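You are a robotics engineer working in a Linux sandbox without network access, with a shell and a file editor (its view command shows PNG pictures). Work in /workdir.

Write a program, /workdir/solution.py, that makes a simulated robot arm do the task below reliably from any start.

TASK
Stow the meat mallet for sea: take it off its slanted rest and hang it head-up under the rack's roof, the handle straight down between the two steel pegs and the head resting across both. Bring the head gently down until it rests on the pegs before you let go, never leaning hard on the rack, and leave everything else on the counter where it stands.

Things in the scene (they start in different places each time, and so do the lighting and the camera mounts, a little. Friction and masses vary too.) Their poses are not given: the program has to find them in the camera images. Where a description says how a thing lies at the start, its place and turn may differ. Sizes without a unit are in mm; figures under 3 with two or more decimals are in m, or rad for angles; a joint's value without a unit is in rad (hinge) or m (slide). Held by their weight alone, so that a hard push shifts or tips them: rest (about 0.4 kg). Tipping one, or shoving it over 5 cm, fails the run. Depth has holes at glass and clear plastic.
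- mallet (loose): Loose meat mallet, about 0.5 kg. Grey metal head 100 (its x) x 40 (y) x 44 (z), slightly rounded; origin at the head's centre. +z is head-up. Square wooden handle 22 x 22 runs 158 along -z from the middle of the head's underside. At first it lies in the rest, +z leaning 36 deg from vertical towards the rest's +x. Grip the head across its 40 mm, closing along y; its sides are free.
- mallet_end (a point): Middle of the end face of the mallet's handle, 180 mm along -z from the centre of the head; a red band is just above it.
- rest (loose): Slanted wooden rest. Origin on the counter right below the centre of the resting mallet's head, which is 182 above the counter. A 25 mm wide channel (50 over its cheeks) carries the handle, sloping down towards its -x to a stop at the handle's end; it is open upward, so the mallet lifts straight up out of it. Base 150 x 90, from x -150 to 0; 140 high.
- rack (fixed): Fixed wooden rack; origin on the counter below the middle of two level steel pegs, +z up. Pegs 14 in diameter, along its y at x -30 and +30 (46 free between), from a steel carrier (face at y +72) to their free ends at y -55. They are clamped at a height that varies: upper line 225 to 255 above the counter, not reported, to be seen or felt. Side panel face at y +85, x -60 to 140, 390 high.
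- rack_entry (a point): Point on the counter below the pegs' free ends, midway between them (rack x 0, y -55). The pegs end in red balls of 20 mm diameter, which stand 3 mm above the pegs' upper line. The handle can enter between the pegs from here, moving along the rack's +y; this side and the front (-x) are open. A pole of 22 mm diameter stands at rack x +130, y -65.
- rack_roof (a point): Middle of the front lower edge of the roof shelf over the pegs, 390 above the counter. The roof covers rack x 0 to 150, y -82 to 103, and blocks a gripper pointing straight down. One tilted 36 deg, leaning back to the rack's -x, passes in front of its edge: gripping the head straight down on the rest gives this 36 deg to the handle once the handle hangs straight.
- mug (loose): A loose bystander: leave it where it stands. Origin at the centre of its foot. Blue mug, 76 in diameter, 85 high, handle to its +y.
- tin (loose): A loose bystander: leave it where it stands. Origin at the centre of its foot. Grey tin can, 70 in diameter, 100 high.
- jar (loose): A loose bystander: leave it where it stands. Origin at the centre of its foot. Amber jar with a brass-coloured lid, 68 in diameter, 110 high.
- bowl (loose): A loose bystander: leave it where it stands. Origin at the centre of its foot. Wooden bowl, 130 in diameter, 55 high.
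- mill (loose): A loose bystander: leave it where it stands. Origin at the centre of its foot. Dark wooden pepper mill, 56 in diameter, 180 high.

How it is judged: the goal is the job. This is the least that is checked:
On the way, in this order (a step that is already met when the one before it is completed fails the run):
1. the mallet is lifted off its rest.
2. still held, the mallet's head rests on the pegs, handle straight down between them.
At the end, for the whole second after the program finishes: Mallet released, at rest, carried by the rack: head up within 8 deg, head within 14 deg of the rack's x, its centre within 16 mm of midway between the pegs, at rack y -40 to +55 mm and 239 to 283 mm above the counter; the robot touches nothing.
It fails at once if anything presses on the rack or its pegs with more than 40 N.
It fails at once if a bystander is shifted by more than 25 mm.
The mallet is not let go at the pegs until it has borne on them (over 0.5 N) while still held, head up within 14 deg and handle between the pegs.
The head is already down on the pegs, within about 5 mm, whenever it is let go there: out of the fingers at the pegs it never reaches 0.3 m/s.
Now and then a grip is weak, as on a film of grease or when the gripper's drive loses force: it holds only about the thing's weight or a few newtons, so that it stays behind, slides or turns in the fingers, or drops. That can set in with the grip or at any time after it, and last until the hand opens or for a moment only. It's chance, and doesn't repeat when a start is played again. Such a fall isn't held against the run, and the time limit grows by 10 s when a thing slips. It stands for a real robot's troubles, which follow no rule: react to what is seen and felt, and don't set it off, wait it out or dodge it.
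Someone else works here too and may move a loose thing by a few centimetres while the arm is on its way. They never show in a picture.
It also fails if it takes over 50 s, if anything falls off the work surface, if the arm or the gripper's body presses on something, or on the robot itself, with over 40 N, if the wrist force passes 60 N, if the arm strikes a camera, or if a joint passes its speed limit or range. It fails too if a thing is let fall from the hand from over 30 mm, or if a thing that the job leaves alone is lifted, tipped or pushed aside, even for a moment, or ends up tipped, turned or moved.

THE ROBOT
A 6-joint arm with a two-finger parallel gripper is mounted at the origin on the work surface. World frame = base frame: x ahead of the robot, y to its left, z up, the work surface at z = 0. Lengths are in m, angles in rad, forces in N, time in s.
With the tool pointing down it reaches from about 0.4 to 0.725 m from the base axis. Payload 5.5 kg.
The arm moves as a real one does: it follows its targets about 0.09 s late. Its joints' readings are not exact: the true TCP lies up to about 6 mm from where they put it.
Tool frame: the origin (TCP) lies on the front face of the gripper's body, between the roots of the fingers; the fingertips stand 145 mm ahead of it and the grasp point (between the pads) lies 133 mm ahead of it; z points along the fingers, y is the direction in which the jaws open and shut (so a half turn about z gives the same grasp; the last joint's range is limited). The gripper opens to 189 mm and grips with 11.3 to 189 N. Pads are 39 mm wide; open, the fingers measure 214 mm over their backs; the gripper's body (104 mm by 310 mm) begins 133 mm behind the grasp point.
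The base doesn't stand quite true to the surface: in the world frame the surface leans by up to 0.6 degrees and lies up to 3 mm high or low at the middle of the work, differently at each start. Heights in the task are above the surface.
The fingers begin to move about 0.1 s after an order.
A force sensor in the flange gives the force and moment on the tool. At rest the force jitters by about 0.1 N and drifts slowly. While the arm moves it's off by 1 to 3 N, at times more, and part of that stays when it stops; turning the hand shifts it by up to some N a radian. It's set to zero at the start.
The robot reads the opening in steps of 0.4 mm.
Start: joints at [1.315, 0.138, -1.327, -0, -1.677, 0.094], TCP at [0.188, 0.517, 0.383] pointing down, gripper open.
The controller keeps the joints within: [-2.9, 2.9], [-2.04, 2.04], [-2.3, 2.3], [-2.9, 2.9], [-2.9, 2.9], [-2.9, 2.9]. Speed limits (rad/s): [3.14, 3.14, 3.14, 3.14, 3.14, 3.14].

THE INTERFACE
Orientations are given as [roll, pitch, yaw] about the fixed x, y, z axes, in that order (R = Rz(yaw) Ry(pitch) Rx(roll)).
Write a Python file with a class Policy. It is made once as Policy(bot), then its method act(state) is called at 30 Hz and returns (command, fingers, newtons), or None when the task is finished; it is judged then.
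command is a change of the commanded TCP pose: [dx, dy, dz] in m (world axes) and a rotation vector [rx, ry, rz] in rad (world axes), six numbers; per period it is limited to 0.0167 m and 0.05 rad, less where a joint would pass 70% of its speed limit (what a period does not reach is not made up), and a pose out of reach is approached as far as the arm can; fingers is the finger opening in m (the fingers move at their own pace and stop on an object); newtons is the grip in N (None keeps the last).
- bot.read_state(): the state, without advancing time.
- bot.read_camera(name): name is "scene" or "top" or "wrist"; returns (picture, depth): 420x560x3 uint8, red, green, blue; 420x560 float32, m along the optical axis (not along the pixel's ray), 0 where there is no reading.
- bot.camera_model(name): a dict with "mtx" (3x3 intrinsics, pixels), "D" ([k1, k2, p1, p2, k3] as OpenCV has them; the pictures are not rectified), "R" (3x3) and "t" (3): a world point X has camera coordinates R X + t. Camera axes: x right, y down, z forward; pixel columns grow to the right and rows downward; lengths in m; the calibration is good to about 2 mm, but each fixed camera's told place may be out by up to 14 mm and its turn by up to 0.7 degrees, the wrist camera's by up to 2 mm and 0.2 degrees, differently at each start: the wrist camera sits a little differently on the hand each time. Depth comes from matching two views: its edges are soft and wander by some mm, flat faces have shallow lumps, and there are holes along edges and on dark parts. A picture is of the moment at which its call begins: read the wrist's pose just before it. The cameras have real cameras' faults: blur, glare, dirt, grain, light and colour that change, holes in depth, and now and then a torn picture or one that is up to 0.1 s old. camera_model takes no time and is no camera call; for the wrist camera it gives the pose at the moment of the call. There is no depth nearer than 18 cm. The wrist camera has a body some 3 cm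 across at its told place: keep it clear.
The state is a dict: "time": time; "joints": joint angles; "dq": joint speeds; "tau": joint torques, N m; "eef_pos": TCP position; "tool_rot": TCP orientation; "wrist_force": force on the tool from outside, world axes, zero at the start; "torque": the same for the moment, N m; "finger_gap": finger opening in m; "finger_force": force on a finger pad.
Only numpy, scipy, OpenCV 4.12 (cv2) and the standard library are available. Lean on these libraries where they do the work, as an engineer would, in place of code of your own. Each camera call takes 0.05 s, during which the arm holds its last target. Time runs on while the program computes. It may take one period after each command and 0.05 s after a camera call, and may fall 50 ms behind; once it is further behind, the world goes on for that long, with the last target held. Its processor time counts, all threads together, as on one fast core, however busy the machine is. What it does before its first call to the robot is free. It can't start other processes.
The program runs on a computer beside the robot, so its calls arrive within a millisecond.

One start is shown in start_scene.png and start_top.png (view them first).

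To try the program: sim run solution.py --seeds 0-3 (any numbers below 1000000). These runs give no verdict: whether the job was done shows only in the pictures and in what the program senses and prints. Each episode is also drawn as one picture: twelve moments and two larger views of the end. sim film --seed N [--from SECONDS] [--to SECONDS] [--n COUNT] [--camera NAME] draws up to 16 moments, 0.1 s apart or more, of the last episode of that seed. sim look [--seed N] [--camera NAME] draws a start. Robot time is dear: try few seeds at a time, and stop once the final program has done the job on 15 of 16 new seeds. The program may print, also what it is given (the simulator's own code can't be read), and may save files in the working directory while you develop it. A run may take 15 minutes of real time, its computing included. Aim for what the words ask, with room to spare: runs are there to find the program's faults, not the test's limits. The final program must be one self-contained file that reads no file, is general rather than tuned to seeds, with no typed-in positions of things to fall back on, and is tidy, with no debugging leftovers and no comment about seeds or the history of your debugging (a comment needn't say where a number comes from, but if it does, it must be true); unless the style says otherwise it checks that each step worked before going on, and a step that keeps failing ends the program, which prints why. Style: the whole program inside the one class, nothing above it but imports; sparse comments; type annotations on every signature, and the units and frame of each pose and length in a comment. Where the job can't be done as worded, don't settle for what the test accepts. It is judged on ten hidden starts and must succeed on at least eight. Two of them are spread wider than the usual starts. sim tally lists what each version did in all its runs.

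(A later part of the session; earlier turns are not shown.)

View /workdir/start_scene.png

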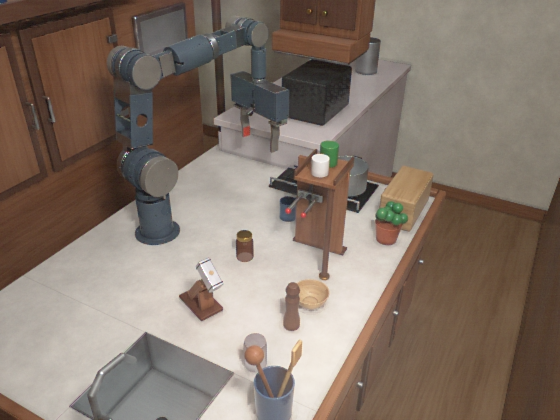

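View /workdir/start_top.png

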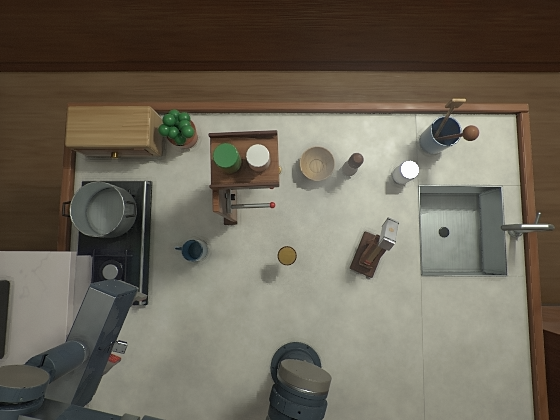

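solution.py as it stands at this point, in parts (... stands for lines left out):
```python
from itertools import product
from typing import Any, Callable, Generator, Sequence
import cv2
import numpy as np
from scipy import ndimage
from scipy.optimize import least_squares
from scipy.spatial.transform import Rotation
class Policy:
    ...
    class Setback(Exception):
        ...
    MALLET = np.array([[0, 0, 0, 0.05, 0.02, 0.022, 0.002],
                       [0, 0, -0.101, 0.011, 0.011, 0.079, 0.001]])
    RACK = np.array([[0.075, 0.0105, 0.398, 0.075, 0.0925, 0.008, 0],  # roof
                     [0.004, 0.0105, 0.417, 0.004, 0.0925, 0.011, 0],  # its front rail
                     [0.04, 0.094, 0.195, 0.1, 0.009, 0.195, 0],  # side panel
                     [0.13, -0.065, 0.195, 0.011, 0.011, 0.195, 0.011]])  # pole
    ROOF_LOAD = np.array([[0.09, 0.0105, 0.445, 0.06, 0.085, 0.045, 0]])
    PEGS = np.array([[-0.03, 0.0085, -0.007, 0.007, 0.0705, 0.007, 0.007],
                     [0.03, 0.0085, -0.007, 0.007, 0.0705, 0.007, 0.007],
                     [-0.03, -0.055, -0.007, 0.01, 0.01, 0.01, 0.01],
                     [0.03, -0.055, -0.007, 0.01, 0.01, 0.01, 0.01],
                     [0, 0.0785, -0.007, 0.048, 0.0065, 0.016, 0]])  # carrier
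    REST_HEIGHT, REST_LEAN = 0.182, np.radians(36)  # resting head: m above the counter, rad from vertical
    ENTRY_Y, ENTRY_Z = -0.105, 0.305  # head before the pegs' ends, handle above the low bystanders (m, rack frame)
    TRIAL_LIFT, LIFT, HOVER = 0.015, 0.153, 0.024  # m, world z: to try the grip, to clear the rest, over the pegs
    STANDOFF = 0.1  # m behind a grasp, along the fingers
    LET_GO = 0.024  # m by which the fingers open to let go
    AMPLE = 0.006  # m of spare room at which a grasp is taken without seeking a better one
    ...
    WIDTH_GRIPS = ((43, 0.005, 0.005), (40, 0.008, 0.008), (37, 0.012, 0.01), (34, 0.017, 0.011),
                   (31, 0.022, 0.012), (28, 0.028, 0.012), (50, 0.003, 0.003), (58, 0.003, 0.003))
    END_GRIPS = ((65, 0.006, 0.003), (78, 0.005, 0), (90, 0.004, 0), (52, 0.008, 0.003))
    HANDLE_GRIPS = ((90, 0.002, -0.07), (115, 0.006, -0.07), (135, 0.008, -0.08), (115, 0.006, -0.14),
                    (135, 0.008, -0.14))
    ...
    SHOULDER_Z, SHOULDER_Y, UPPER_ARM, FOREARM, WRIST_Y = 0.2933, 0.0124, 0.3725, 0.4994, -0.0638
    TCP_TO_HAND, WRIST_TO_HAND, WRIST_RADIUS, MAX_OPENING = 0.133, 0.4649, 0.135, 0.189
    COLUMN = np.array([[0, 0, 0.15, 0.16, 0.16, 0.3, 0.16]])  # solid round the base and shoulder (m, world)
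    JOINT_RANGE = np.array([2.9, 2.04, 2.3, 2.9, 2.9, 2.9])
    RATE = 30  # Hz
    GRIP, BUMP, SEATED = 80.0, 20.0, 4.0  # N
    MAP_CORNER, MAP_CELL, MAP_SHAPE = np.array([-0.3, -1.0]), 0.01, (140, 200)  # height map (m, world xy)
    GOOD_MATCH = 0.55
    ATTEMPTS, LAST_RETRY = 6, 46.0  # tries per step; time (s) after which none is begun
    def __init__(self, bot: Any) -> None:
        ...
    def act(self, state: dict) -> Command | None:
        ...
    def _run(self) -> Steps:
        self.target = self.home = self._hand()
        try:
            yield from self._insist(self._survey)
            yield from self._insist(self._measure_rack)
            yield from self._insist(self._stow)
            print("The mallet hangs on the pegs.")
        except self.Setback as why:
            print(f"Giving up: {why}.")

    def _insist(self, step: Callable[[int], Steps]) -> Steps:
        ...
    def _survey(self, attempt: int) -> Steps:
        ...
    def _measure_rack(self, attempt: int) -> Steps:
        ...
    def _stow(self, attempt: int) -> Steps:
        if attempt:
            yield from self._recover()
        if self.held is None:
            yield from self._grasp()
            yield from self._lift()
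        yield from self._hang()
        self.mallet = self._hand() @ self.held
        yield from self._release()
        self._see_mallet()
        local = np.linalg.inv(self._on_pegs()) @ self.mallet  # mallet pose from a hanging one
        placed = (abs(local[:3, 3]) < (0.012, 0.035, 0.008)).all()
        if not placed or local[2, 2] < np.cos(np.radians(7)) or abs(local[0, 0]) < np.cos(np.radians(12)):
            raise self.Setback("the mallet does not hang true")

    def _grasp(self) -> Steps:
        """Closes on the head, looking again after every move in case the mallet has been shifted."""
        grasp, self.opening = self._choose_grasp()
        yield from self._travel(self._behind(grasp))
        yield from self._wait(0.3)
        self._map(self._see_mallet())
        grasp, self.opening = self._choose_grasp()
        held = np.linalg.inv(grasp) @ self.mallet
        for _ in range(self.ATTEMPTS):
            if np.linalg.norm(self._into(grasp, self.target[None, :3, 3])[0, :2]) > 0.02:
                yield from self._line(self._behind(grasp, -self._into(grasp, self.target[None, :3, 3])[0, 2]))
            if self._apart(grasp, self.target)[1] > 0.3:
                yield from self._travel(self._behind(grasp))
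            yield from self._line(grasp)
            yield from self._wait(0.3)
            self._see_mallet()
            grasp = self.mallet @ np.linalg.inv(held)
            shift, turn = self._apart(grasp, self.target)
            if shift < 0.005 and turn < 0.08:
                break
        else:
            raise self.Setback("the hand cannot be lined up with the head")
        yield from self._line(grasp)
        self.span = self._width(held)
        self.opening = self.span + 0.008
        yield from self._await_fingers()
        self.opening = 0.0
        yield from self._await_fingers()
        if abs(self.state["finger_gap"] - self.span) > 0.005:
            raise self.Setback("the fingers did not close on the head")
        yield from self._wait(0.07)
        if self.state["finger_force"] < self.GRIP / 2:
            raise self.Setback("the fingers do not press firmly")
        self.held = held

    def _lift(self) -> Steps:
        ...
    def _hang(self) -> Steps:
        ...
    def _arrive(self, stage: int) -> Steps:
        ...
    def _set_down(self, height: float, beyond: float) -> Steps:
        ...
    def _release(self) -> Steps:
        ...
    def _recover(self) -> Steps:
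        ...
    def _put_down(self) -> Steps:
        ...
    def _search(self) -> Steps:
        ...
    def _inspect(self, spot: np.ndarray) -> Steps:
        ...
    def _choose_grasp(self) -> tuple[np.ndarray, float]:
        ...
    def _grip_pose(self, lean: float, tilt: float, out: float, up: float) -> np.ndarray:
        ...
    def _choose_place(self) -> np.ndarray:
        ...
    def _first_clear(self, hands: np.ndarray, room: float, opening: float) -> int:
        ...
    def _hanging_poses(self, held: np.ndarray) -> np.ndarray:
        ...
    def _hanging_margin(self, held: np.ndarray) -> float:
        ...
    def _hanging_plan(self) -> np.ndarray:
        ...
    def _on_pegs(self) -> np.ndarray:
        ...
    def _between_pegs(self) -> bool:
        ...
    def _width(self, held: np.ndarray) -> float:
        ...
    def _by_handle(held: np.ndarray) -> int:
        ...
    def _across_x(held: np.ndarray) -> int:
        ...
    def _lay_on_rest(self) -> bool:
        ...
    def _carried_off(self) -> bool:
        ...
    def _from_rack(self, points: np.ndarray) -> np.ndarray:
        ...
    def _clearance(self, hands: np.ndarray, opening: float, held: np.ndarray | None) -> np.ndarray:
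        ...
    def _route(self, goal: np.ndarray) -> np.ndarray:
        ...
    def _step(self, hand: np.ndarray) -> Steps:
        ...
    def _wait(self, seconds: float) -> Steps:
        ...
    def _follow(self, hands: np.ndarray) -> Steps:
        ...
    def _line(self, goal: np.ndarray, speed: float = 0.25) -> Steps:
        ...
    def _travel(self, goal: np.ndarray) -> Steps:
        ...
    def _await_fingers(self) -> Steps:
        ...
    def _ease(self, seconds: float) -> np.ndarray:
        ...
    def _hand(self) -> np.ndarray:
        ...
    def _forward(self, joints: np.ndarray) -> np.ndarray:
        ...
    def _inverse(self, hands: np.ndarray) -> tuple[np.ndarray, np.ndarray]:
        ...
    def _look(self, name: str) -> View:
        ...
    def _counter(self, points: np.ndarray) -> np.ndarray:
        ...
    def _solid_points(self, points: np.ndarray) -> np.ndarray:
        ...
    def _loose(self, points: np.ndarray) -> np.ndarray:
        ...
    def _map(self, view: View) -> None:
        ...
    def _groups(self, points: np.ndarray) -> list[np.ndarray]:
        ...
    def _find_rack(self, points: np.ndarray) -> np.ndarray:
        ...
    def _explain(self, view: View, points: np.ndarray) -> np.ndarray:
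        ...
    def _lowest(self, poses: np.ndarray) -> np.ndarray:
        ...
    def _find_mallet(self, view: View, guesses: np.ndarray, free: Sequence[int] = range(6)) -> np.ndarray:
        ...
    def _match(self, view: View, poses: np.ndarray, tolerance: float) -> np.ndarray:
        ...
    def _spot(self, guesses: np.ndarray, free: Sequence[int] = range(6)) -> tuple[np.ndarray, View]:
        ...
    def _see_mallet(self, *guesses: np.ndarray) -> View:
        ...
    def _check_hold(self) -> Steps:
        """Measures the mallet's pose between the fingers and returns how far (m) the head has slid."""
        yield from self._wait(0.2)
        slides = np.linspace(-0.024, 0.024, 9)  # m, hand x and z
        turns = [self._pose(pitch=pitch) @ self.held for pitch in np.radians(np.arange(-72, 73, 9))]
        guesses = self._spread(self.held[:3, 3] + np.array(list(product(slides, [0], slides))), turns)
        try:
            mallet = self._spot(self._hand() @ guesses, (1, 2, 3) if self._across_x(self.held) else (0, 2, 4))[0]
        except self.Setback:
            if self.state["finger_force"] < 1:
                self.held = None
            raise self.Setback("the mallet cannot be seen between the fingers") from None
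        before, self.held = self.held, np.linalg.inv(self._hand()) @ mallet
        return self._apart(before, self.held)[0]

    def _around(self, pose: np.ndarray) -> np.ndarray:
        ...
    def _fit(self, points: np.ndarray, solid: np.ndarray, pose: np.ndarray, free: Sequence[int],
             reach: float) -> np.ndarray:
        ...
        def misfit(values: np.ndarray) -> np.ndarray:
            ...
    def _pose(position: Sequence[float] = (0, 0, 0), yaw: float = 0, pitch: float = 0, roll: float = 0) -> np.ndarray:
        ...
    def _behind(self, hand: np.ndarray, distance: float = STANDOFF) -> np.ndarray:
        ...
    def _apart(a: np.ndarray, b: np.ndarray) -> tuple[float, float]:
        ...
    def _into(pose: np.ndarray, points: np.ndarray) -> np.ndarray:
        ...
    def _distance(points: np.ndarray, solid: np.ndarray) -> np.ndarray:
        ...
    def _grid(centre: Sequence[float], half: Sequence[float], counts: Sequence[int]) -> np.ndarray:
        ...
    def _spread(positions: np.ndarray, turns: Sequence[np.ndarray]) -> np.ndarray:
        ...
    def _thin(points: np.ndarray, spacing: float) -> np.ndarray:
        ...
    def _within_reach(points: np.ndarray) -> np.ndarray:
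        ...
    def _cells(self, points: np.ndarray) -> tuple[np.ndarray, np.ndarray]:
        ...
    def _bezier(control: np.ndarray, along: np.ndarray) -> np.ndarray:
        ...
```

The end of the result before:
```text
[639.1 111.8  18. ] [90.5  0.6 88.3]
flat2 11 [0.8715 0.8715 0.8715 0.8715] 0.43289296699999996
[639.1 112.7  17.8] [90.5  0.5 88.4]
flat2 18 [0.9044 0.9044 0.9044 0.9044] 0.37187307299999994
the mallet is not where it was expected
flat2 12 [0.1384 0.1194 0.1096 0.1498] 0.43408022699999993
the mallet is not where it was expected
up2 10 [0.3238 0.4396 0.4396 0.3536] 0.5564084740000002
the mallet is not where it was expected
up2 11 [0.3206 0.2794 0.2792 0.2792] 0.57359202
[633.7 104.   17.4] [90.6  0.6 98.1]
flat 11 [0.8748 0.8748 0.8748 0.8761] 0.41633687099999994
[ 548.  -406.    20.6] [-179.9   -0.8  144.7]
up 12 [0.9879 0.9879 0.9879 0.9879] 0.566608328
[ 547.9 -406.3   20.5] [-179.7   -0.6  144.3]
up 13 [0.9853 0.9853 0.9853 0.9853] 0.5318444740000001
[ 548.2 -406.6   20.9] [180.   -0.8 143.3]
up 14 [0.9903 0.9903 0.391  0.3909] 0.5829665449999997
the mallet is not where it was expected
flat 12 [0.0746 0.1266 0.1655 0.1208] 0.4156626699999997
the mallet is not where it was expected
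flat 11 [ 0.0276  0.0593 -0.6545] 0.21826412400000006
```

```bash
cd /workdir; cat > inject2.py <<'E'

Logged=Policy
class Policy(Logged):
    n=0;armed=False;looks=0
    def _arrive(s,stage):
        yield from super()._arrive(stage)
        if stage==2 and s.tag=='0.0404': s.armed=True
    def _see_mallet(s,*a):
        v=super()._see_mallet(*a);s.looks+=1
        if s.looks==1 and s.tag=='0.0404': s.mallet=s._pose((.025,.03,0))@s.mallet;s.p('FAKE SHIFT')
        return v
    def _hanging_margin(s,h):
        if s.tag=='0.0089' and s.held is not None and s.looks<=2: return 0.
        return super()._hanging_margin(h)
    def _lift(s):
        yield from super()._lift()
        if s.tag=='0.0347' and not s.n: s.t1=s.state['time']+.9
    t1=99
    def act(s,st):
        r=super().act(st)
        if r is not None and (s.armed or st['time']>s.t1) and s.n<12:
            s.n+=1
            if s.n==12 and s.armed: s.span+=.02
            return r[0],max(r[1],0.046),r[2]
        if s.held is None and abs(s.span-.06)<1e-6: s.span=.04
        return r
E
cat solution.py hooks.py inject2.py > devi.py; for s in 8-9 11-11; do sim run devi.py --seeds $s | cut -c1-150; done
```

```text
seed 8: ran (27.62 s, 0.35 s of it while the program computed)
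  peaks (forces smoothed over 0.04 s; joint_speed as a share of its limit): {'wrist_N': 11.46, 'joint_speed': 0.54}
  printed:
     0.05  mallet [515.7 -79.8 181.3] [ 4.1 36.4 33.4] [82.1 81.8 81.7 81.7]
     2.33 rack [476.6 259.2   0.4] [-0.8  0.4 -5.1] peg 230.1 coarse [486.6 254.2   0. ] [ 0.   0.  -4.8]
     4.48  mallet [511.5 -67.5 182.6] [-0.4 36.5 32.7] [93.4 93.4 93.4 93.2]
     5.55  mallet [512.  -68.1 182.7] [ 0.1 36.5 33.3] [99.4 99.4 99.4 99.4]
     7.13  grip [-5.1 -0.   5.1] [180.  -43.1   0. ] [99.4 99.4 99.4 99.4] ff 80 [-1.6  2.4 -5.9]
     8.48  grip [-5.2 -0.   5.2] [180.  -43.1   0. ] [99.4 99.4 99.4 99.4] ff 80 [-1.4  2.1 -6. ]
    8.5 s: the mallet cannot be hung as it is held; trying again.
     8.73  grip [-5.1 -0.   5.1] [180. -43.   0.] [99.2 99.2 99.2 99.2] ff 80 [-1.5  1.9 -5.8]
     9.12  grip [-5.   0.   5.1] [180. -43.   0.] [99.2 99.2 99.2 99.2] ff 80 [-1.   1.5 -5.9]
    13.30 down [  65.  -324.   -73.6] [ 0.5 35.7 38.6] F [-3.7  1.6 15.4] max 15.6 margin 0.0 q3 -1.65
    14.50  mallet [513.3 -66.4 182.4] [ 0.2 36.5 33.4] [96.4 96.4 96.4 96.5]
    14.98  mallet [513.5 -66.7 182.4] [ 0.7 36.7 34. ] [98.7 97.7 98.7 97.7]
    16.07  mallet [513.8 -66.7 182.7] [ 0.5 36.5 33.5] [99.4 99.4 99.4 99.4]
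    17.65  grip [-4.8  0.   5.8] [180.  -43.1   0. ] [99.4 99.4 99.4 99.4] ff 80 [-1.8  1.8 -5.5]
    19.00  grip [-4.7 -0.   5.8] [180.  -43.2   0. ] [99.5 99.5 99.5 99.5] ff 80 [-1.5  2.1 -5.8]
    20.98  grip [-4.7 -0.   5.8] [180.  -43.2   0. ] [99.2 99.2 99.2 99.2] ff 80 [-1.4  3.7 -7.8]
    22.70  grip [-4.8 -0.   5.8] [180.  -43.2   0. ] [98.9 98.9 98.9 98.9] ff 80 [-1.2  4.3 -7.8]
    24.72 down [ 0.8 -9.4  1.4] [ 0.1 -0.2  0. ] F [-1.2 -0.5  9.5] max 9.5 margin 10.1 q3 -2.19
    24.92  grip [-4.6  0.   5.8] [180.  -43.3   0. ] [99.4 99.4 99.4 99.4] ff 80 [-3.1  4.2  4.5]
    26.17 HUNG [ 1.2 -9.7  1.3] [-0.3 -0.1  0.3] [99.  99.2 99.3 99.2]
    The mallet hangs on the pegs.
    tag 0.0089
seed 9: ran (41.73 s, 1.45 s of it while the program computed)
  peaks (forces smoothed over 0.04 s; joint_speed as a share of its limit): {'wrist_N': 6.55, 'joint_speed': 0.52}
  printed:
     0.05  mallet [ 524.5 -370.4  181.7] [ -2.9  34.7 -21.3] [78.  78.1 79.7 79.7]
     2.47 rack [598.5 171.1  -1. ] [-0.8  0.5  0.7] peg 224.4 coarse [618.7 179.    0. ] [ 0.   0.  -0.2]
     4.65  mallet [ 514.3 -373.2  183.5] [ -0.3  36.6 -19.1] [99.3 99.2 99.3 96.7]
     5.74  mallet [ 514.4 -373.8  183.9] [ -0.5  36.6 -19.1] [99.2 99.2 99.2 99.2]
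     7.33  grip [-5.   0.   4.9] [180.  -43.1   0. ] [99.4 99.4 99.4 99.4] ff 80 [-2.4 -1.3 -4.7]
     8.68  grip [-5.  -0.   4.8] [180.  -43.1   0. ] [99.5 99.5 99.5 99.5] ff 80 [-2.6 -1.1 -5.1]
    10.2 s: the mallet slipped out of the fingers; trying again.
    11.53 nomatch [-17.3 -17.4 -15.3  -3.9]
    11.62 nomatch [-15.4 -19.2 -15.4 -19.2]
    13.81  mallet [746.9 -10.9  53.9] [108.6 -39.8  78.4] [86.9 86.9 86.8 86.9]
    16.18  mallet [747.7  -9.7  55.6] [107.8 -39.6  78.7] [99.1 99.2 99.1 99.1]
    17.31  mallet [747.5 -11.   54.8] [108.1 -39.8  78.3] [93.3 93.1 93.1 93. ]
    18.89  grip [   0.     5.1 -140.2] [  0.  -64.7  90. ] [99.3 99.3 99.2 99.3] ff 80 [-2.3 -1.1 -6. ]
    20.24  grip [   0.     5.3 -140. ] [ -0.  -64.8  90. ] [99.  99.  98.9 99. ] ff 80 [-1.9 -1.3 -6.5]
    20.2 s: the mallet cannot be hung as it is held; trying again.
    20.49  grip [   0.     4.5 -140. ] [ -0.  -64.5  90. ] [99.2 99.2 99.2 99.2] ff 80 [-2.4 -1.4 -6.3]
    22.42  grip [   0.     5.  -140.1] [ -0.  -64.6  90. ] [99.4 99.4 99.4 99.4] ff 80 [-0.8 -1.1 -4.4]
    25.83 down [-222.3 -328.5 -230.2] [ 89.   -0.4 124.3] F [-1.3 -0.5  5.7] max 5.7 margin 0.0 q3 -2.18
    27.03  mallet [ 381.4 -159.3   22.7] [ 90.2   0.  125.2] [98.7 98.6 98.7 98.6]
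    28.90  mallet [ 380.8 -163.4   23. ] [ 90.6  -0.6 125.3] [99.1 99.1 99.1 99. ]
    30.00  mallet [ 381.1 -163.5   23. ] [ 90.6  -0.5 125.3] [98.6 98.7 98.6 98.7]
    31.52  grip [0.  5.8 2.6] [180. -65. -90.] [99.5 99.5 99.5 99.5] ff 80 [-1.  -0.9 -4.3]
    32.87  grip [0.  5.8 2.6] [180. -65. -90.] [93.4 93.4 93.4 57.9] ff 80 [-0.1 -1.1 -4.9]
    35.52  grip [-0.   5.7  2.6] [-180.   -64.9  -90. ] [99.6 99.6 99.6 58. ] ff 80 [-0.4 -0.1 -4.8]
    37.33  grip [-0.   5.7  2.6] [180.  -65.1 -90. ] [92.7 92.7 77.2 77.2] ff 80 [-0.  -0.  -4.1]
    38.85 down [ 0.3 -9.7  4. ] [   0.1    0.1 -180. ] F [-0.2 -1.7  8.9] max 8.9 margin 23.2 q3 -1.27
    39.05  grip [-0.   5.7  2.7] [180.  -64.8 -90. ] [99.4 99.4 99.4 99.4] ff 80 [-0.3 -1.7  5. ]
    40.30 HUNG [ 0.8 -9.7  3.6] [  -0.6    0.7 -179.9] [99. 99. 99. 99.]
    The mallet hangs on the pegs.
    tag 0.0347
seed 8 drawn, picture: /workdir/pics/film_32_8.png
seed 9 drawn, picture: /workdir/pics/film_32_9.png
2 run
seed 11: ran (24.8 s, 0.48 s of it while the program computed)
  peaks (forces smoothed over 0.04 s; joint_speed as a share of its limit): {'wrist_N': 7.14, 'joint_speed': 0.43}
  printed:
     0.05  mallet [ 482.2 -303.6  181.3] [ -1.5  35.5 -16.7] [91.8 92.5 92.5 92.5]
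     2.29 rack [492.3 336.   -4.4] [-1.  -0.1 -2. ] peg 238.3 coarse [483.8 335.3   0. ] [ 0.   0.  -1.7]
     4.91  mallet [ 492.1 -296.3  180.1] [ -0.6  36.1 -17.1] [99.4 99.4 99.5 99.5]
     4.91 FAKE SHIFT
     6.50  mallet [ 493.  -296.7  180.3] [ -0.1  36.2 -16.3] [99.1 99.1 99.1 99.1]
     7.42  mallet [ 492.7 -296.4  180.1] [ -0.5  36.1 -17. ] [99.2 99.2 99.3 99.3]
     9.00  grip [-5.2  0.   5.5] [180. -43.   0.] [99.3 99.3 99.3 99.3] ff 80 [-1.2  1.3 -4.4]
    10.35  grip [-5.2 -0.   5.5] [180.  -43.1   0. ] [99.3 99.3 99.3 99.3] ff 80 [-0.9  1.6 -4.5]
    12.90  grip [-5.2  0.   5.5] [180. -43.   0.] [99.1 99.1 99.1 99.1] ff 80 [-3.1  1.1 -5.6]
    14.48  grip [-5.2  0.   5.5] [180.  -42.9   0. ] [99.3 99.3 99.3 99.3] ff 80 [-2.8  0.8 -5.4]
    14.80 down [ 0.2 -9.4 24.8] [ 0.  -0.2  0. ] F [-0.   0.4  4.2] max 6.8 margin 9.6 q3 -2.02
    14.9 s: the mallet slipped out of the fingers; trying again.
    16.20 HUNG [ -1.  -10.9   1. ] [-0.  -0.2 -0.4] [99.4 99.4 99.4 99.4]
    16.98 HUNG [ -0.8 -11.1   0.9] [-0.1 -0.2  0.6] [99.  99.1 92.9 99. ]
    18.07 HUNG [ -0.8 -10.4   0.8] [ 0.  -0.2  0.4] [99.4 99.5 99.5 93. ]
    19.46  grip [-5.2 -0.   4.6] [180.  -43.2   0. ] [99.4 99.4 99.4 99.4] ff 80 [-2.8  1.5 -6. ]
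    19.91  grip [-5.1  0.   4.6] [180.  -43.1   0. ] [99.4 99.4 99.4 99.4] ff 80 [-2.3  0.5 -6.1]
    21.93 down [ 0.1 -9.   0.9] [ 0.  -0.2  0.1] F [-1.4  0.7  6.7] max 6.7 margin 9.2 q3 -2.07
    22.12  grip [-5.1  0.   4.5] [180.  -43.2   0. ] [99.4 99.4 99.4 99.4] ff 80 [-3.5  2.3  0.9]
    23.38 HUNG [  0.3 -10.9   1. ] [-0.1 -0.1  0.1] [99.5 99.4 96.4 96.4]
    The mallet hangs on the pegs.
    tag 0.0404
seed 11 drawn, picture: /workdir/pics/film_33_11.png
1 run
```

```bash
cd /workdir; python3 - <<'E'
s=open('/workdir/solution.py').read()
def rep(a,b,n=1):
    global s
    assert s.count(a)==n,(s.count(a),a)
    s=s.replace(a,b)
a=s.index("        try:\n            mallet = self._spot(self._hand()");b=s.index("        before, self.held =")
s=s[:a]+"        mallet = self._spot(self._hand() @ guesses, (1, 2, 3) if self._across_x(self.held) else (0, 2, 4))[0]\n"+s[b:]
rep("""        slides = np.linspace""","""        if self.state["finger_force"] < 1:
            self.held = None
            raise self.Setback("the fingers feel nothing")
        slides = np.linspace""")
rep("""            print("The mallet hangs on the pegs.")
""","")
rep("""        placed = (abs(local[:3, 3]) < (0.012, 0.035, 0.008)).all()
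        if not placed or local[2, 2] < np.cos(np.radians(7)) or abs(local[0, 0]) < np.cos(np.radians(12)):
            raise self.Setback("the mallet does not hang true")
""","""        lean, skew = np.degrees(np.arccos(np.minimum((local[2, 2], abs(local[0, 0])), 1)))
        if (abs(local[:3, 3]) > (0.012, 0.035, 0.008)).any() or lean > 6 or skew > 11:
            raise self.Setback("the mallet does not hang true")
        print(f"The mallet hangs at rack x {1000 * local[0, 3]:.0f} mm, y {1000 * local[1, 3]:.0f} mm, "
              f"leaning {lean:.1f} deg and turned {skew:.1f} deg.")
""")
rep("np.abs" if False else """        if abs(self.state["finger_gap"] - self.span) > 0.005:
            raise self.Setback("the fingers did not close on the head")""","""        if abs(self.state["finger_gap"] - self.span) > 0.005:
            raise self.Setback("the fingers did not close on the mallet")""")
rep("""            if np.linalg.norm(self._into(grasp, self.target[None, :3, 3])[0, :2]) > 0.02:
                yield from self._line(self._behind(grasp, -self._into(grasp, self.target[None, :3, 3])[0, 2]))
            if self._apart(grasp, self.target)[1] > 0.3:
                yield from self._travel(self._behind(grasp))
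""","""            offset = (np.linalg.inv(grasp) @ self.target)[:3, 3]  # hand position (m, frame of the grasp)
            if self._apart(grasp, self.target)[1] > 0.4:
                yield from self._travel(self._behind(grasp))
            elif np.linalg.norm(offset[:2]) > 0.02:
                yield from self._line(self._behind(grasp, -offset[2]))
""")
open('/workdir/solution.py','w').write(s)
E
awk 'length>120{print FNR}' solution.py; wc -l solution.py; sed -n 1,460p solution.py
```

```bash
cd /workdir; sim run solution.py --seeds 100-105
```

```text
210
848 solution.py
from itertools import product
from typing import Any, Callable, Generator, Sequence

import cv2
import numpy as np
from scipy import ndimage
from scipy.optimize import least_squares
from scipy.spatial.transform import Rotation


class Policy:
    """Takes the mallet off its rest and hangs it on the rack's pegs.

    Units are m, rad, s and N. A pose is a 4x4 matrix, in the world frame unless a comment says otherwise.
    The hand frame is the tool frame moved to the grasp point. A solid is a table of rounded boxes, one per
    row: centre (3), half sizes (3), edge radius.
    """

    Command = tuple[np.ndarray, float, float]  # TCP step (m, rad, world axes), opening (m), grip (N)
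    Steps = Generator[Command, None, Any]
    View = tuple[dict, np.ndarray]  # camera model; each pixel's point (m, world), NaN where there is none

    class Setback(Exception):
        """A step did not work."""

    # Solids (m): the mallet in its frame, the rack in its frame, the pegs in that frame raised to their upper line.
    MALLET = np.array([[0, 0, 0, 0.05, 0.02, 0.022, 0.002],
                       [0, 0, -0.101, 0.011, 0.011, 0.079, 0.001]])
    RACK = np.array([[0.075, 0.0105, 0.398, 0.075, 0.0925, 0.008, 0],  # roof
                     [0.004, 0.0105, 0.417, 0.004, 0.0925, 0.011, 0],  # its front rail
                     [0.04, 0.094, 0.195, 0.1, 0.009, 0.195, 0],  # side panel
                     [0.13, -0.065, 0.195, 0.011, 0.011, 0.195, 0.011]])  # pole
    ROOF_LOAD = np.array([[0.09, 0.0105, 0.445, 0.06, 0.085, 0.045, 0]])
    PEGS = np.array([[-0.03, 0.0085, -0.007, 0.007, 0.0705, 0.007, 0.007],
                     [0.03, 0.0085, -0.007, 0.007, 0.0705, 0.007, 0.007],
                     [-0.03, -0.055, -0.007, 0.01, 0.01, 0.01, 0.01],
                     [0.03, -0.055, -0.007, 0.01, 0.01, 0.01, 0.01],
                     [0, 0.0785, -0.007, 0.048, 0.0065, 0.016, 0]])  # carrier
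    REST_HEIGHT, REST_LEAN = 0.182, np.radians(36)  # resting head: m above the counter, rad from vertical
    ENTRY_Y, ENTRY_Z = -0.105, 0.305  # head before the pegs' ends, handle above the low bystanders (m, rack frame)
    TRIAL_LIFT, LIFT, HOVER = 0.015, 0.153, 0.024  # m, world z: to try the grip, to clear the rest, over the pegs
    STANDOFF = 0.1  # m behind a grasp, along the fingers
    LET_GO = 0.024  # m by which the fingers open to let go
    AMPLE = 0.006  # m of spare room at which a grasp is taken without seeking a better one

    # Grips, best first: the hand's lean from the mallet's +z (deg), then the grasp point (m, mallet frame) out from
    # the head's centre towards the lean, and up. Leaning far keeps the gripper's body off the side panel's top
    # corner but folds the elbow, so at a near rack the hand leans less and grips further out.
    WIDTH_GRIPS = ((43, 0.005, 0.005), (40, 0.008, 0.008), (37, 0.012, 0.01), (34, 0.017, 0.011),
                   (31, 0.022, 0.012), (28, 0.028, 0.012), (50, 0.003, 0.003), (58, 0.003, 0.003))
    END_GRIPS = ((65, 0.006, 0.003), (78, 0.005, 0), (90, 0.004, 0), (52, 0.008, 0.003))
    HANDLE_GRIPS = ((90, 0.002, -0.07), (115, 0.006, -0.07), (135, 0.008, -0.08), (115, 0.006, -0.14),
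                    (135, 0.008, -0.14))

    # Arm and gripper dimensions (m) and joint ranges (rad).
    SHOULDER_Z, SHOULDER_Y, UPPER_ARM, FOREARM, WRIST_Y = 0.2933, 0.0124, 0.3725, 0.4994, -0.0638
    TCP_TO_HAND, WRIST_TO_HAND, WRIST_RADIUS, MAX_OPENING = 0.133, 0.4649, 0.135, 0.189
    COLUMN = np.array([[0, 0, 0.15, 0.16, 0.16, 0.3, 0.16]])  # solid round the base and shoulder (m, world)
    JOINT_RANGE = np.array([2.9, 2.04, 2.3, 2.9, 2.9, 2.9])

    RATE = 30  # Hz
    GRIP, BUMP, SEATED = 80.0, 20.0, 4.0  # N
    MAP_CORNER, MAP_CELL, MAP_SHAPE = np.array([-0.3, -1.0]), 0.01, (140, 200)  # height map (m, world xy)
    GOOD_MATCH = 0.55
    ATTEMPTS, LAST_RETRY = 6, 46.0  # tries per step; time (s) after which none is begun

    def __init__(self, bot: Any) -> None:
        self.bot = bot
        self.state: dict = {}
        self.rays: dict[str, np.ndarray] = {}
        self.target = self.home = np.eye(4)  # commanded and starting hand poses
        self.opening = self.MAX_OPENING  # m
        self.span = 0.04  # the mallet's size between the fingers at the last grip (m)
        self.rack = np.eye(4)  # rack pose
        self.peg_z = 0.24  # pegs' upper line (m, rack frame): the middle of its range until measured
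        self.mallet = np.eye(4)  # mallet pose when last seen out of the hand
        self.held: np.ndarray | None = None  # mallet pose in the hand frame while gripped
        self.heights = np.zeros(self.MAP_SHAPE)  # tops of the loose things (m, world z)
        self.first_views: dict[str, Policy.View] = {}
        self.top_error = np.zeros(3)  # what to add to the top camera's points (m, world)
        self.steps = self._run()

    def act(self, state: dict) -> Command | None:
        self.state = state
        return next(self.steps, None)

    # ---- The job ----

    def _run(self) -> Steps:
        self.target = self.home = self._hand()
        try:
            yield from self._insist(self._survey)
            yield from self._insist(self._measure_rack)
            yield from self._insist(self._stow)
        except self.Setback as why:
            print(f"Giving up: {why}.")

    def _insist(self, step: Callable[[int], Steps]) -> Steps:
        for attempt in range(self.ATTEMPTS):
            try:
                return (yield from step(attempt))
            except self.Setback as why:
                if attempt == self.ATTEMPTS - 1 or self.state["time"] > self.LAST_RETRY:
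                    raise
                print(f"{self.state['time']:.1f} s: {why}; trying again.")

    def _survey(self, attempt: int) -> Steps:
        """Finds the rack and the mallet roughly, from above."""
        yield from self._wait(0.1 * attempt)
        view = self._look("top")
        self.first_views = {"top": view, "scene": self._look("scene")}
        points = self._within_reach(view[1])
        self.rack = self._find_rack(points)
        centres = self._thin(points[abs(points[:, 2] - self.REST_HEIGHT - 0.027) < 0.008], 0.008)
        centres[:, 2] = self.REST_HEIGHT
        turns = [self._pose(yaw=yaw, pitch=self.REST_LEAN) for yaw in np.radians(np.arange(0, 360, 12))]
        self.mallet = self._find_mallet(view, self._spread(centres, turns))
        self._map(view)

    def _measure_rack(self, attempt: int) -> Steps:
        """Measures the rack's pose and the pegs' height with the wrist camera."""
        spot = (-0.095, -0.07 - 0.01 * attempt, 0.36)  # hand (m, rack frame)
        hands = [self.rack @ self._pose(spot, pitch=-tilt, roll=np.pi) for tilt in np.radians([36, 30, 24, 18, 12])]
        yield from self._travel(hands[self._first_clear(np.array(hands), 0.015, self.opening)])
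        yield from self._wait(0.35)
        view = self._look("wrist")
        points = self._within_reach(view[1])
        counter = self._counter(points)
        rack = counter @ self._pose((*self.rack[:2, 3], 0), yaw=np.arctan2(self.rack[1, 0], self.rack[0, 0]))
        raised = self._thin(points[points[:, 2] > 0.13], 0.005)
        for reach in (0.05, 0.02, 0.008):
            rack = self._fit(raised, self.RACK, rack, (0, 1, 2, 5), reach)

        local = self._into(rack, points)  # m, rack frame
        zone = (abs(local - (0, -0.01, 0.238)) < (0.05, 0.06, 0.035)).all(axis=1)
        if zone.sum() < 200:
            raise self.Setback("the pegs are not in sight")
        pegs = rack @ self._pose((0, 0, np.median(local[zone, 2]) + 0.002))
        for reach in (0.015, 0.005):
            pegs = self._fit(points[zone], self.PEGS, pegs, (0, 2), reach)
        local = self._into(pegs, points[zone])
        sides = local[abs(self._distance(local, self.PEGS)) < 0.003, 0]
        if min((sides < 0).sum(), (sides > 0).sum()) < 0.12 * zone.sum():
            raise self.Setback("the two pegs cannot be made out")
        self.peg_z = self._into(rack, pegs[None, :3, 3])[0, 2]
        self.top_error = np.r_[pegs[:2, 3] - self.rack[:2, 3], 0]
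        self.rack = pegs @ self._pose((0, 0, -self.peg_z))
        self.mallet = self._pose(self.top_error) @ self.mallet
        self.heights = ndimage.shift(self.heights, self.top_error[:2] / self.MAP_CELL, order=0)

    def _stow(self, attempt: int) -> Steps:
        if attempt:
            yield from self._recover()
        if self.held is None:
            yield from self._grasp()
            yield from self._lift()
        yield from self._hang()
        self.mallet = self._hand() @ self.held
        yield from self._release()
        self._see_mallet()
        local = np.linalg.inv(self._on_pegs()) @ self.mallet  # mallet pose from a hanging one
        lean, skew = np.degrees(np.arccos(np.minimum((local[2, 2], abs(local[0, 0])), 1)))
        if (abs(local[:3, 3]) > (0.012, 0.035, 0.008)).any() or lean > 6 or skew > 11:
            raise self.Setback("the mallet does not hang true")
        print(f"The mallet hangs at rack x {1000 * local[0, 3]:.0f} mm, y {1000 * local[1, 3]:.0f} mm, "
              f"leaning {lean:.1f} deg and turned {skew:.1f} deg.")

    def _grasp(self) -> Steps:
        """Closes on the head, looking again after every move in case the mallet has been shifted."""
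        grasp, self.opening = self._choose_grasp()
        yield from self._travel(self._behind(grasp))
        yield from self._wait(0.3)
        self._map(self._see_mallet())
        grasp, self.opening = self._choose_grasp()
        held = np.linalg.inv(grasp) @ self.mallet
        for _ in range(self.ATTEMPTS):
            offset = (np.linalg.inv(grasp) @ self.target)[:3, 3]  # hand position (m, frame of the grasp)
            if self._apart(grasp, self.target)[1] > 0.4:
                yield from self._travel(self._behind(grasp))
            elif np.linalg.norm(offset[:2]) > 0.02:
                yield from self._line(self._behind(grasp, -offset[2]))
            yield from self._line(grasp)
            yield from self._wait(0.3)
            self._see_mallet()
            grasp = self.mallet @ np.linalg.inv(held)
            shift, turn = self._apart(grasp, self.target)
            if shift < 0.005 and turn < 0.08:
                break
        else:
            raise self.Setback("the hand cannot be lined up with the head")
        yield from self._line(grasp)
        self.span = self._width(held)
        self.opening = self.span + 0.008
        yield from self._await_fingers()
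        self.opening = 0.0
        yield from self._await_fingers()
        if abs(self.state["finger_gap"] - self.span) > 0.005:
            raise self.Setback("the fingers did not close on the mallet")
        yield from self._wait(0.07)
        if self.state["finger_force"] < self.GRIP / 2:
            raise self.Setback("the fingers do not press firmly")
        self.held = held

    def _lift(self) -> Steps:
        yield from self._line(self._pose((0, 0, self.TRIAL_LIFT)) @ self.target, 0.06)
        if (yield from self._check_hold()) > 0.006:
            raise self.Setback("the mallet does not follow the hand")
        if self._between_pegs():
            return
        way = np.array([self._pose((0, 0, rise)) @ self.target for rise in np.linspace(0, self.LIFT - self.TRIAL_LIFT, 8)])
        if not self._lay_on_rest():
            room = self._clearance(way, self.span, self.held)
            free = (room >= min(room[0] - 0.002, 0.008)) & (self._inverse(way)[1] > 0.02)
            way = way[:max(np.cumprod(free).sum(), 1)]
        yield from self._line(way[-1], 0.2)
        yield from self._check_hold()

    def _hang(self) -> Steps:
        if not self._between_pegs():
            yield from self._travel(self._hanging_plan()[0])
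            yield from self._arrive(0)
            yield from self._line(self._hanging_plan()[1], 0.15)
        yield from self._line(self._hanging_plan()[2], 0.1)
        yield from self._arrive(2)
        if not (yield from self._set_down(self.HOVER, 0.008)):
            raise self.Setback("the pegs do not take the mallet's weight")
        yield from self._check_hold()
        local = np.linalg.inv(self._on_pegs()) @ self._hand() @ self.held  # mallet pose from a hanging one
        if abs(local[2, 3]) > 0.007 or local[2, 2] < np.cos(np.radians(4)):
            raise self.Setback("the head is not flat on the pegs")

    def _arrive(self, stage: int) -> Steps:
        """Makes up for any slip, so that the mallet itself stands at this stage of the hanging plan."""
        for _ in range(3):
            yield from self._check_hold()
            goal = self._hanging_plan()[stage]
            shift, turn = self._apart(goal, self.target)
            if shift < 0.002 and turn < 0.02:
                return
            yield from self._line(goal, 0.1)

    def _set_down(self, height: float, beyond: float) -> Steps:
        """Lowers the mallet onto a support expected height (m) below, or at most beyond (m) further, and tells
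        whether that took its weight."""
        free = yield from self._wait(0.1)
        contact, steady = self.target[2, 3] - height, 0  # expected hand height (m, world z)
        while steady < 3:
            if self.target[2, 3] < contact - beyond:
                return False
            load = self.state["wrist_force"][2] - free[2]
            steady = steady + 1 if load > self.SEATED else 0
            cruise = np.interp(self.target[2, 3] - contact, (0.003, 0.009), (0.007, 0.02))  # m/s
            speed = np.interp(load, (1.5, 2.5, self.SEATED, 5, 10, 20), (cruise, 0.002, 0.002, 0, 0, -0.02))
            yield from self._step(self._pose((0, 0, -speed / self.RATE)) @ self.target)
        # The servos would press ever harder towards a target left below the contact.
        yield from self._step(self._pose((0, 0, self._hand()[2, 3] - self.target[2, 3] - 0.0002)) @ self.target)
        return True

    def _release(self) -> Steps:
        """Opens the fingers a little and draws the hand back along them."""
        self.held, self.opening = None, max(self.opening, self.span + self.LET_GO)
        yield from self._await_fingers()
        yield from self._line(self._behind(self.target))
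        yield from self._wait(0.3)

    def _recover(self) -> Steps:
        """Leaves the mallet either well held and clear of things, or out of the hand and located."""
        if self.held is not None:
            yield from self._check_hold()
            if self._carried_off() and self._hanging_margin(self.held) > 0:
                yield from self._line(self._pose((0, 0, 0.01)) @ self.target, 0.06)
                return
            yield from self._put_down()
        if self.opening == 0 or self._apart(self.target, self.mallet)[0] < self.STANDOFF / 2:
            yield from self._release()
        try:
            self._see_mallet(self._around(self._on_pegs()))
        except self.Setback:
            yield from self._search()

    def _put_down(self) -> Steps:
        """Sets the mallet down for a fresh grip."""
        if self._between_pegs():
            self.mallet = self._on_pegs()
        elif self._carried_off() or self._by_handle(self.held):
            place = self._choose_place()
            yield from self._travel(self._pose((0, 0, self.LIFT)) @ place @ np.linalg.inv(self.held))
            yield from self._check_hold()
            yield from self._line(self._pose((0, 0, 0.015)) @ place @ np.linalg.inv(self.held), 0.12)
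            yield from self._wait(0.25)
            self.mallet = place
        height = (self.target @ self.held)[2, 3] - self.mallet[2, 3]  # m, world z
        if height > 0.003:
            yield from self._set_down(height, 0.007)

    def _search(self) -> Steps:
        """Looks closely wherever the fixed cameras' views have changed. Failing that, clears their view."""
        patches = []
        for name, (_, first) in self.first_views.items():
            points = self._look(name)[1]
            risen = (points[..., 2] - first[..., 2] > 0.014) & (abs(points[..., 2] - 0.12) < 0.1)
            points = self._within_reach(points[ndimage.binary_opening(risen, np.ones((3, 3)))])
            patches += self._groups(points[np.hypot(points[:, 0], points[:, 1]) > 0.2])
        for patch in sorted((patch for patch in patches if len(patch) > 40), key=len, reverse=True)[:3]:
            try:
                return (yield from self._inspect(patch.mean(axis=0)))
            except self.Setback:
                continue
        yield from self._travel(self.home)
        yield from self._wait(0.3)
        raise self.Setback("the mallet is nowhere to be seen")

    def _inspect(self, spot: np.ndarray) -> Steps:
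        """Seeks the mallet, lying in any way, near a spot (m, world)."""
        bearing = np.arctan2(spot[1], spot[0])
        hands = np.array([self._behind(self._pose(spot, bearing + side, -tilt, np.pi), back)
                          for back, tilt, side in product((0.24, 0.32), (0.3, 0.1, 0.6, -0.2), (0, 0.6, -0.6, 1.2))])
        yield from self._travel(hands[self._first_clear(hands, 0.03, self.MAX_OPENING)])
        self.opening = self.MAX_OPENING
        yield from self._await_fingers()
        yield from self._wait(0.1)
        view = self._look("wrist")
        points = self._thin(self._loose(self._solid_points(view[1])), 0.004)
        new = points[:, 2] > ndimage.maximum_filter(self.heights, 3)[self._cells(points)] + 0.01
        points = points[new & (np.linalg.norm(points - spot, axis=1) < 0.2)]
        if len(points) < 80:
            raise self.Setback("nothing new lies there")
        self.mallet = self._find_mallet(view, self._explain(view, points))
        self._map(view)

    # ---- Grasps and routes ----

    def _choose_grasp(self) -> tuple[np.ndarray, float]:
        """The hand pose and opening (m) that best suit both taking the mallet as it lies and hanging it.

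        The head is gripped across its width. A fallen one may have to be gripped by its ends, the hand then
        leaning out of the rack's open side, or by the handle, only to be laid down where it is easier to take.
        """
        best, best_merit = None, 0.0
        lift = self._pose((0, 0, self.LIFT if self._lay_on_rest() else self.TRIAL_LIFT))
        for lean, grips in ((0, self.WIDTH_GRIPS), (np.pi / 2, self.END_GRIPS), (np.pi / 2, self.HANDLE_GRIPS),
                            (0, self.HANDLE_GRIPS)):
            for row in grips:
                grip = self._grip_pose(lean, *row)
                held = np.linalg.inv(grip)
                hands = [self.mallet @ self._pose(yaw=side) @ grip for side in (0, np.pi)]
                hands = sorted((hand for hand in hands if hand[2, 2] < -0.5), key=lambda hand: hand[2, 2])
                hanging = self._hanging_margin(held) if hands and grips is not self.HANDLE_GRIPS else self.AMPLE
                for hand, spare in product(hands, (0.1, 0.05, self.LET_GO)):
                    opening = min(self._width(held) + spare, self.MAX_OPENING)
                    way = np.array([hand, self._behind(hand, 0.05), self._behind(hand), lift @ hand])
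                    merit = min(hanging, self._clearance(way, opening, None).min(), self.AMPLE)
                    if merit > best_merit and self._inverse(way)[1].min() > 0.02:
                        best, best_merit = (hand, opening), merit
                    if best_merit >= self.AMPLE:
                        return best
            if best is not None:
                return best
        raise self.Setback("no grasp reaches the mallet as it lies")

    def _grip_pose(self, lean: float, tilt: float, out: float, up: float) -> np.ndarray:
        """The hand's pose in the mallet frame for a grip from the tables, turned by lean (rad) about the handle."""
        return self._pose(yaw=lean) @ self._pose((-out, 0, up), 0, -np.radians(tilt), np.pi)

    def _choose_place(self) -> np.ndarray:
        """A pose to lay the held mallet in: back on its rest if it can be, else on a free part of the counter."""
        back = self.mallet @ self._pose((0, 0, 0.003))  # short of the rest's stop
        hands = np.array([back, self._pose((0, 0, self.LIFT)) @ back]) @ np.linalg.inv(self.held)
        if self._lay_on_rest() and min(*self._inverse(hands)[1], *self._clearance(hands, self.span, None)) > 0.004:
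            return back
        ends = self._across_x(self.held)
        side = np.pi * (self.held[2, ends] < 0)
        spots = self._grid((0.5, 0, self.MALLET[0, 3 + ends]), (0.16, 0.32, 0), (9, 17, 1))  # m, world
        room = np.minimum(self.MAP_CELL * ndimage.distance_transform_edt(self.heights == 0)[self._cells(spots)],
                          np.linalg.norm(spots - self.rack[:3, 3], axis=1) - 0.2)
        turns = [self._pose(yaw=yaw, pitch=np.pi / 2) @ self._pose(yaw=side - ends * np.pi / 2)
                 for yaw in np.radians((0, -35, 35, -70, 70, -105, 105, -135, 135))]
        places = self._spread(spots[np.argsort(-room)[:45]], turns)
        regrips = places @ self._grip_pose(side + ends * np.pi / 2, *(self.END_GRIPS if ends else self.WIDTH_GRIPS)[0])
        places = places[(self._inverse(regrips)[1] > 0.15) & (self._inverse(self._behind(regrips))[1] > 0.1)
                        & (self._clearance(self._behind(regrips, 0.01), 0.15, None) > 0.01)]
        hands = self._pose((0, 0, 0.03)) @ places @ np.linalg.inv(self.held)
        return places[self._first_clear(hands, 0.02, self.span + self.LET_GO)]

    def _first_clear(self, hands: np.ndarray, room: float, opening: float) -> int:
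        """The index of the first hand pose well within reach that has this much room (m) at this opening (m)."""
        for index in np.flatnonzero(self._inverse(hands)[1] > 0.1):
            if self._clearance(hands[[index]], opening, self.held)[0] > room:
                return index
        raise self.Setback("there is no room for the hand")

    def _hanging_poses(self, held: np.ndarray) -> np.ndarray:
        """Hand poses with the mallet (held: hand frame) before and over the pegs, then ever closer down to them."""
        side = np.pi * (held[2, self._across_x(held)] < 0)
        y, z = -0.01, self.peg_z + self.MALLET[0, 5]  # hanging head (m, rack frame)
        spots = [(0, self.ENTRY_Y, self.ENTRY_Z), (0, y, self.ENTRY_Z)]
        spots += [(0, y, z + rise) for rise in np.linspace(self.HOVER, 0, 4)]
        return self.rack @ np.array([self._pose(spot, yaw=side) for spot in spots]) @ np.linalg.inv(held)

    def _hanging_margin(self, held: np.ndarray) -> float:
        """Spare room (m) round the hand while hanging a mallet held so (hand frame); not positive if unfit."""
        if self._by_handle(held):
            return 0.0
        hands = self._hanging_poses(held)
        reach = 0.2 * self._inverse(hands)[1].min()  # roughly the hand's travel (m) left in the joints
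        return min(self._clearance(hands, self._width(held) + self.LET_GO, None).min() - 0.003, reach)

    def _hanging_plan(self) -> np.ndarray:
        """The hanging poses for the present hold, provided they can be reached safely."""
        if self._hanging_margin(self.held) <= 0:
            raise self.Setback("the mallet cannot be hung as it is held")
        return self._hanging_poses(self.held)

    def _on_pegs(self) -> np.ndarray:
        """The pose of a mallet that hangs at the middle of the pegs."""
        return self.rack @ self._pose((0, 0, self.peg_z + self.MALLET[0, 5]))

    def _between_pegs(self) -> bool:
        head = (np.linalg.inv(self.rack) @ self.target @ self.held)[:3, 3]  # m, rack frame
        return bool((abs(head - (0, 0, 0.29)) < (0.03, 0.075, 0.07)).all())

    def _width(self, held: np.ndarray) -> float:
        """The mallet's size (m) between the fingers, from its pose in the hand frame."""
        return 2 * self.MALLET[self._by_handle(held), 4 - self._across_x(held)]

    @staticmethod
    def _by_handle(held: np.ndarray) -> int:
        """1 if the fingers are on the handle of a mallet held so (hand frame), 0 if on its head."""
        return int(np.linalg.inv(held)[2, 3] < -0.04)

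    @staticmethod
    def _across_x(held: np.ndarray) -> int:
        """1 if the fingers close along the x of a mallet held so (hand frame), 0 if along its y."""
        return int(abs(held[1, 0]) > 0.5)

    def _lay_on_rest(self) -> bool:
        return abs(self.mallet[2, 3] - self.REST_HEIGHT) < 0.025

    def _carried_off(self) -> bool:
        return self._apart(self.target @ self.held, self.mallet)[0] > 0.025

    def _from_rack(self, points: np.ndarray) -> np.ndarray:
        """Distances (m) from points (m, world) to the rack, its pegs and what stands on its roof."""
        solid = np.vstack([self.RACK, self.ROOF_LOAD, self.PEGS + (0, 0, self.peg_z, 0, 0, 0, 0)])
        return self._distance(self._into(self.rack, points), solid)

    def _clearance(self, hands: np.ndarray, opening: float, held: np.ndarray | None) -> np.ndarray:
        """For each hand pose, the least distance (m) from the arm's end and its load to anything else."""
        parts = [self._grid((0, 0, -0.212), (0.035, 0.155, 0.064), (2, 19, 4)),  # body (m, hand frame)
                 self._grid((0, 0, -0.133), (0.022, 0.155, 0), (2, 19, 1)),  # jaw rail
                 self._grid((0, 0, -0.131), (0.033, opening / 2 + 0.05, 0), (2, 12, 1)),  # jaw carriages
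                 self._grid((-0.069, 0, -0.16), (0, 0.02, 0.015), (1, 2, 2)),  # lug on the body
                 self._grid((0.092, -0.019, -0.234), (0.018, 0.018, 0.018), (2, 2, 2)),  # camera
                 self._grid((0, 0, -0.44), (0.06, 0.09, 0.06), (2, 3, 2)),  # wrist
                 self._grid((0, 0, -0.054), (0.0195, opening / 2, 0.066), (2, 2, 7)),  # fingers
                 self._grid((0, 0, -0.054), (0.0195, opening / 2 + 0.015, 0.066), (2, 2, 7))]
        if held is not None:
            parts += [self._into(np.linalg.inv(held), self._grid(box[:3], box[3:6], counts))
                      for box, counts in zip(self.MALLET, ((4, 2, 2), (2, 2, 9)))]
        points = self._into(np.linalg.inv(hands), np.vstack(parts))  # m, world
```

```text
seed 100: ran (16.97 s, 0.22 s of it while the program computed)
  peaks (forces smoothed over 0.04 s; joint_speed as a share of its limit): {'wrist_N': 7.52, 'joint_speed': 0.43}
  printed:
    The mallet hangs at rack x 1 mm, y -10 mm, leaning 0.2 deg and turned 0.5 deg.
seed 101: ran (16.18 s, 0.23 s of it while the program computed)
  peaks (forces smoothed over 0.04 s; joint_speed as a share of its limit): {'wrist_N': 8.01, 'joint_speed': 0.4}
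  printed:
    The mallet hangs at rack x 0 mm, y -11 mm, leaning 0.4 deg and turned 0.4 deg.
seed 102: ran (16.82 s, 0.2 s of it while the program computed)
  peaks (forces smoothed over 0.04 s; joint_speed as a share of its limit): {'wrist_N': 9.41, 'joint_speed': 0.35}
  printed:
    The mallet hangs at rack x 1 mm, y -10 mm, leaning 0.3 deg and turned 0.1 deg.
seed 103: ran (17.7 s, 0.22 s of it while the program computed)
  peaks (forces smoothed over 0.04 s; joint_speed as a share of its limit): {'wrist_N': 6.69, 'joint_speed': 0.46}
  printed:
    The mallet hangs at rack x 0 mm, y -11 mm, leaning 0.4 deg and turned 1.0 deg.
seed 104: ran (18.89 s, 0.38 s of it while the program computed)
  peaks (forces smoothed over 0.04 s; joint_speed as a share of its limit): {'wrist_N': 13.2, 'joint_speed': 0.53}
  printed:
    5.8 s: the hand met something; trying again.
    The mallet hangs at rack x 1 mm, y -10 mm, leaning 0.1 deg and turned 0.1 deg.
seed 105: ran (15.85 s, 0.13 s of it while the program computed)
  peaks (forces smoothed over 0.04 s; joint_speed as a share of its limit): {'wrist_N': 7.61, 'joint_speed': 0.52}
  printed:
    The mallet hangs at rack x 1 mm, y -11 mm, leaning 0.3 deg and turned 0.6 deg.
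seed 100 drawn, picture: /workdir/pics/film_39_100.png
seed 101 drawn, picture: /workdir/pics/film_39_101.png
seed 102 drawn, picture: /workdir/pics/film_39_102.png
seed 103 drawn, picture: /workdir/pics/film_39_103.png
seed 104 drawn, picture: /workdir/pics/film_39_104.png
seed 105 drawn, picture: /workdir/pics/film_39_105.png
6 run
```

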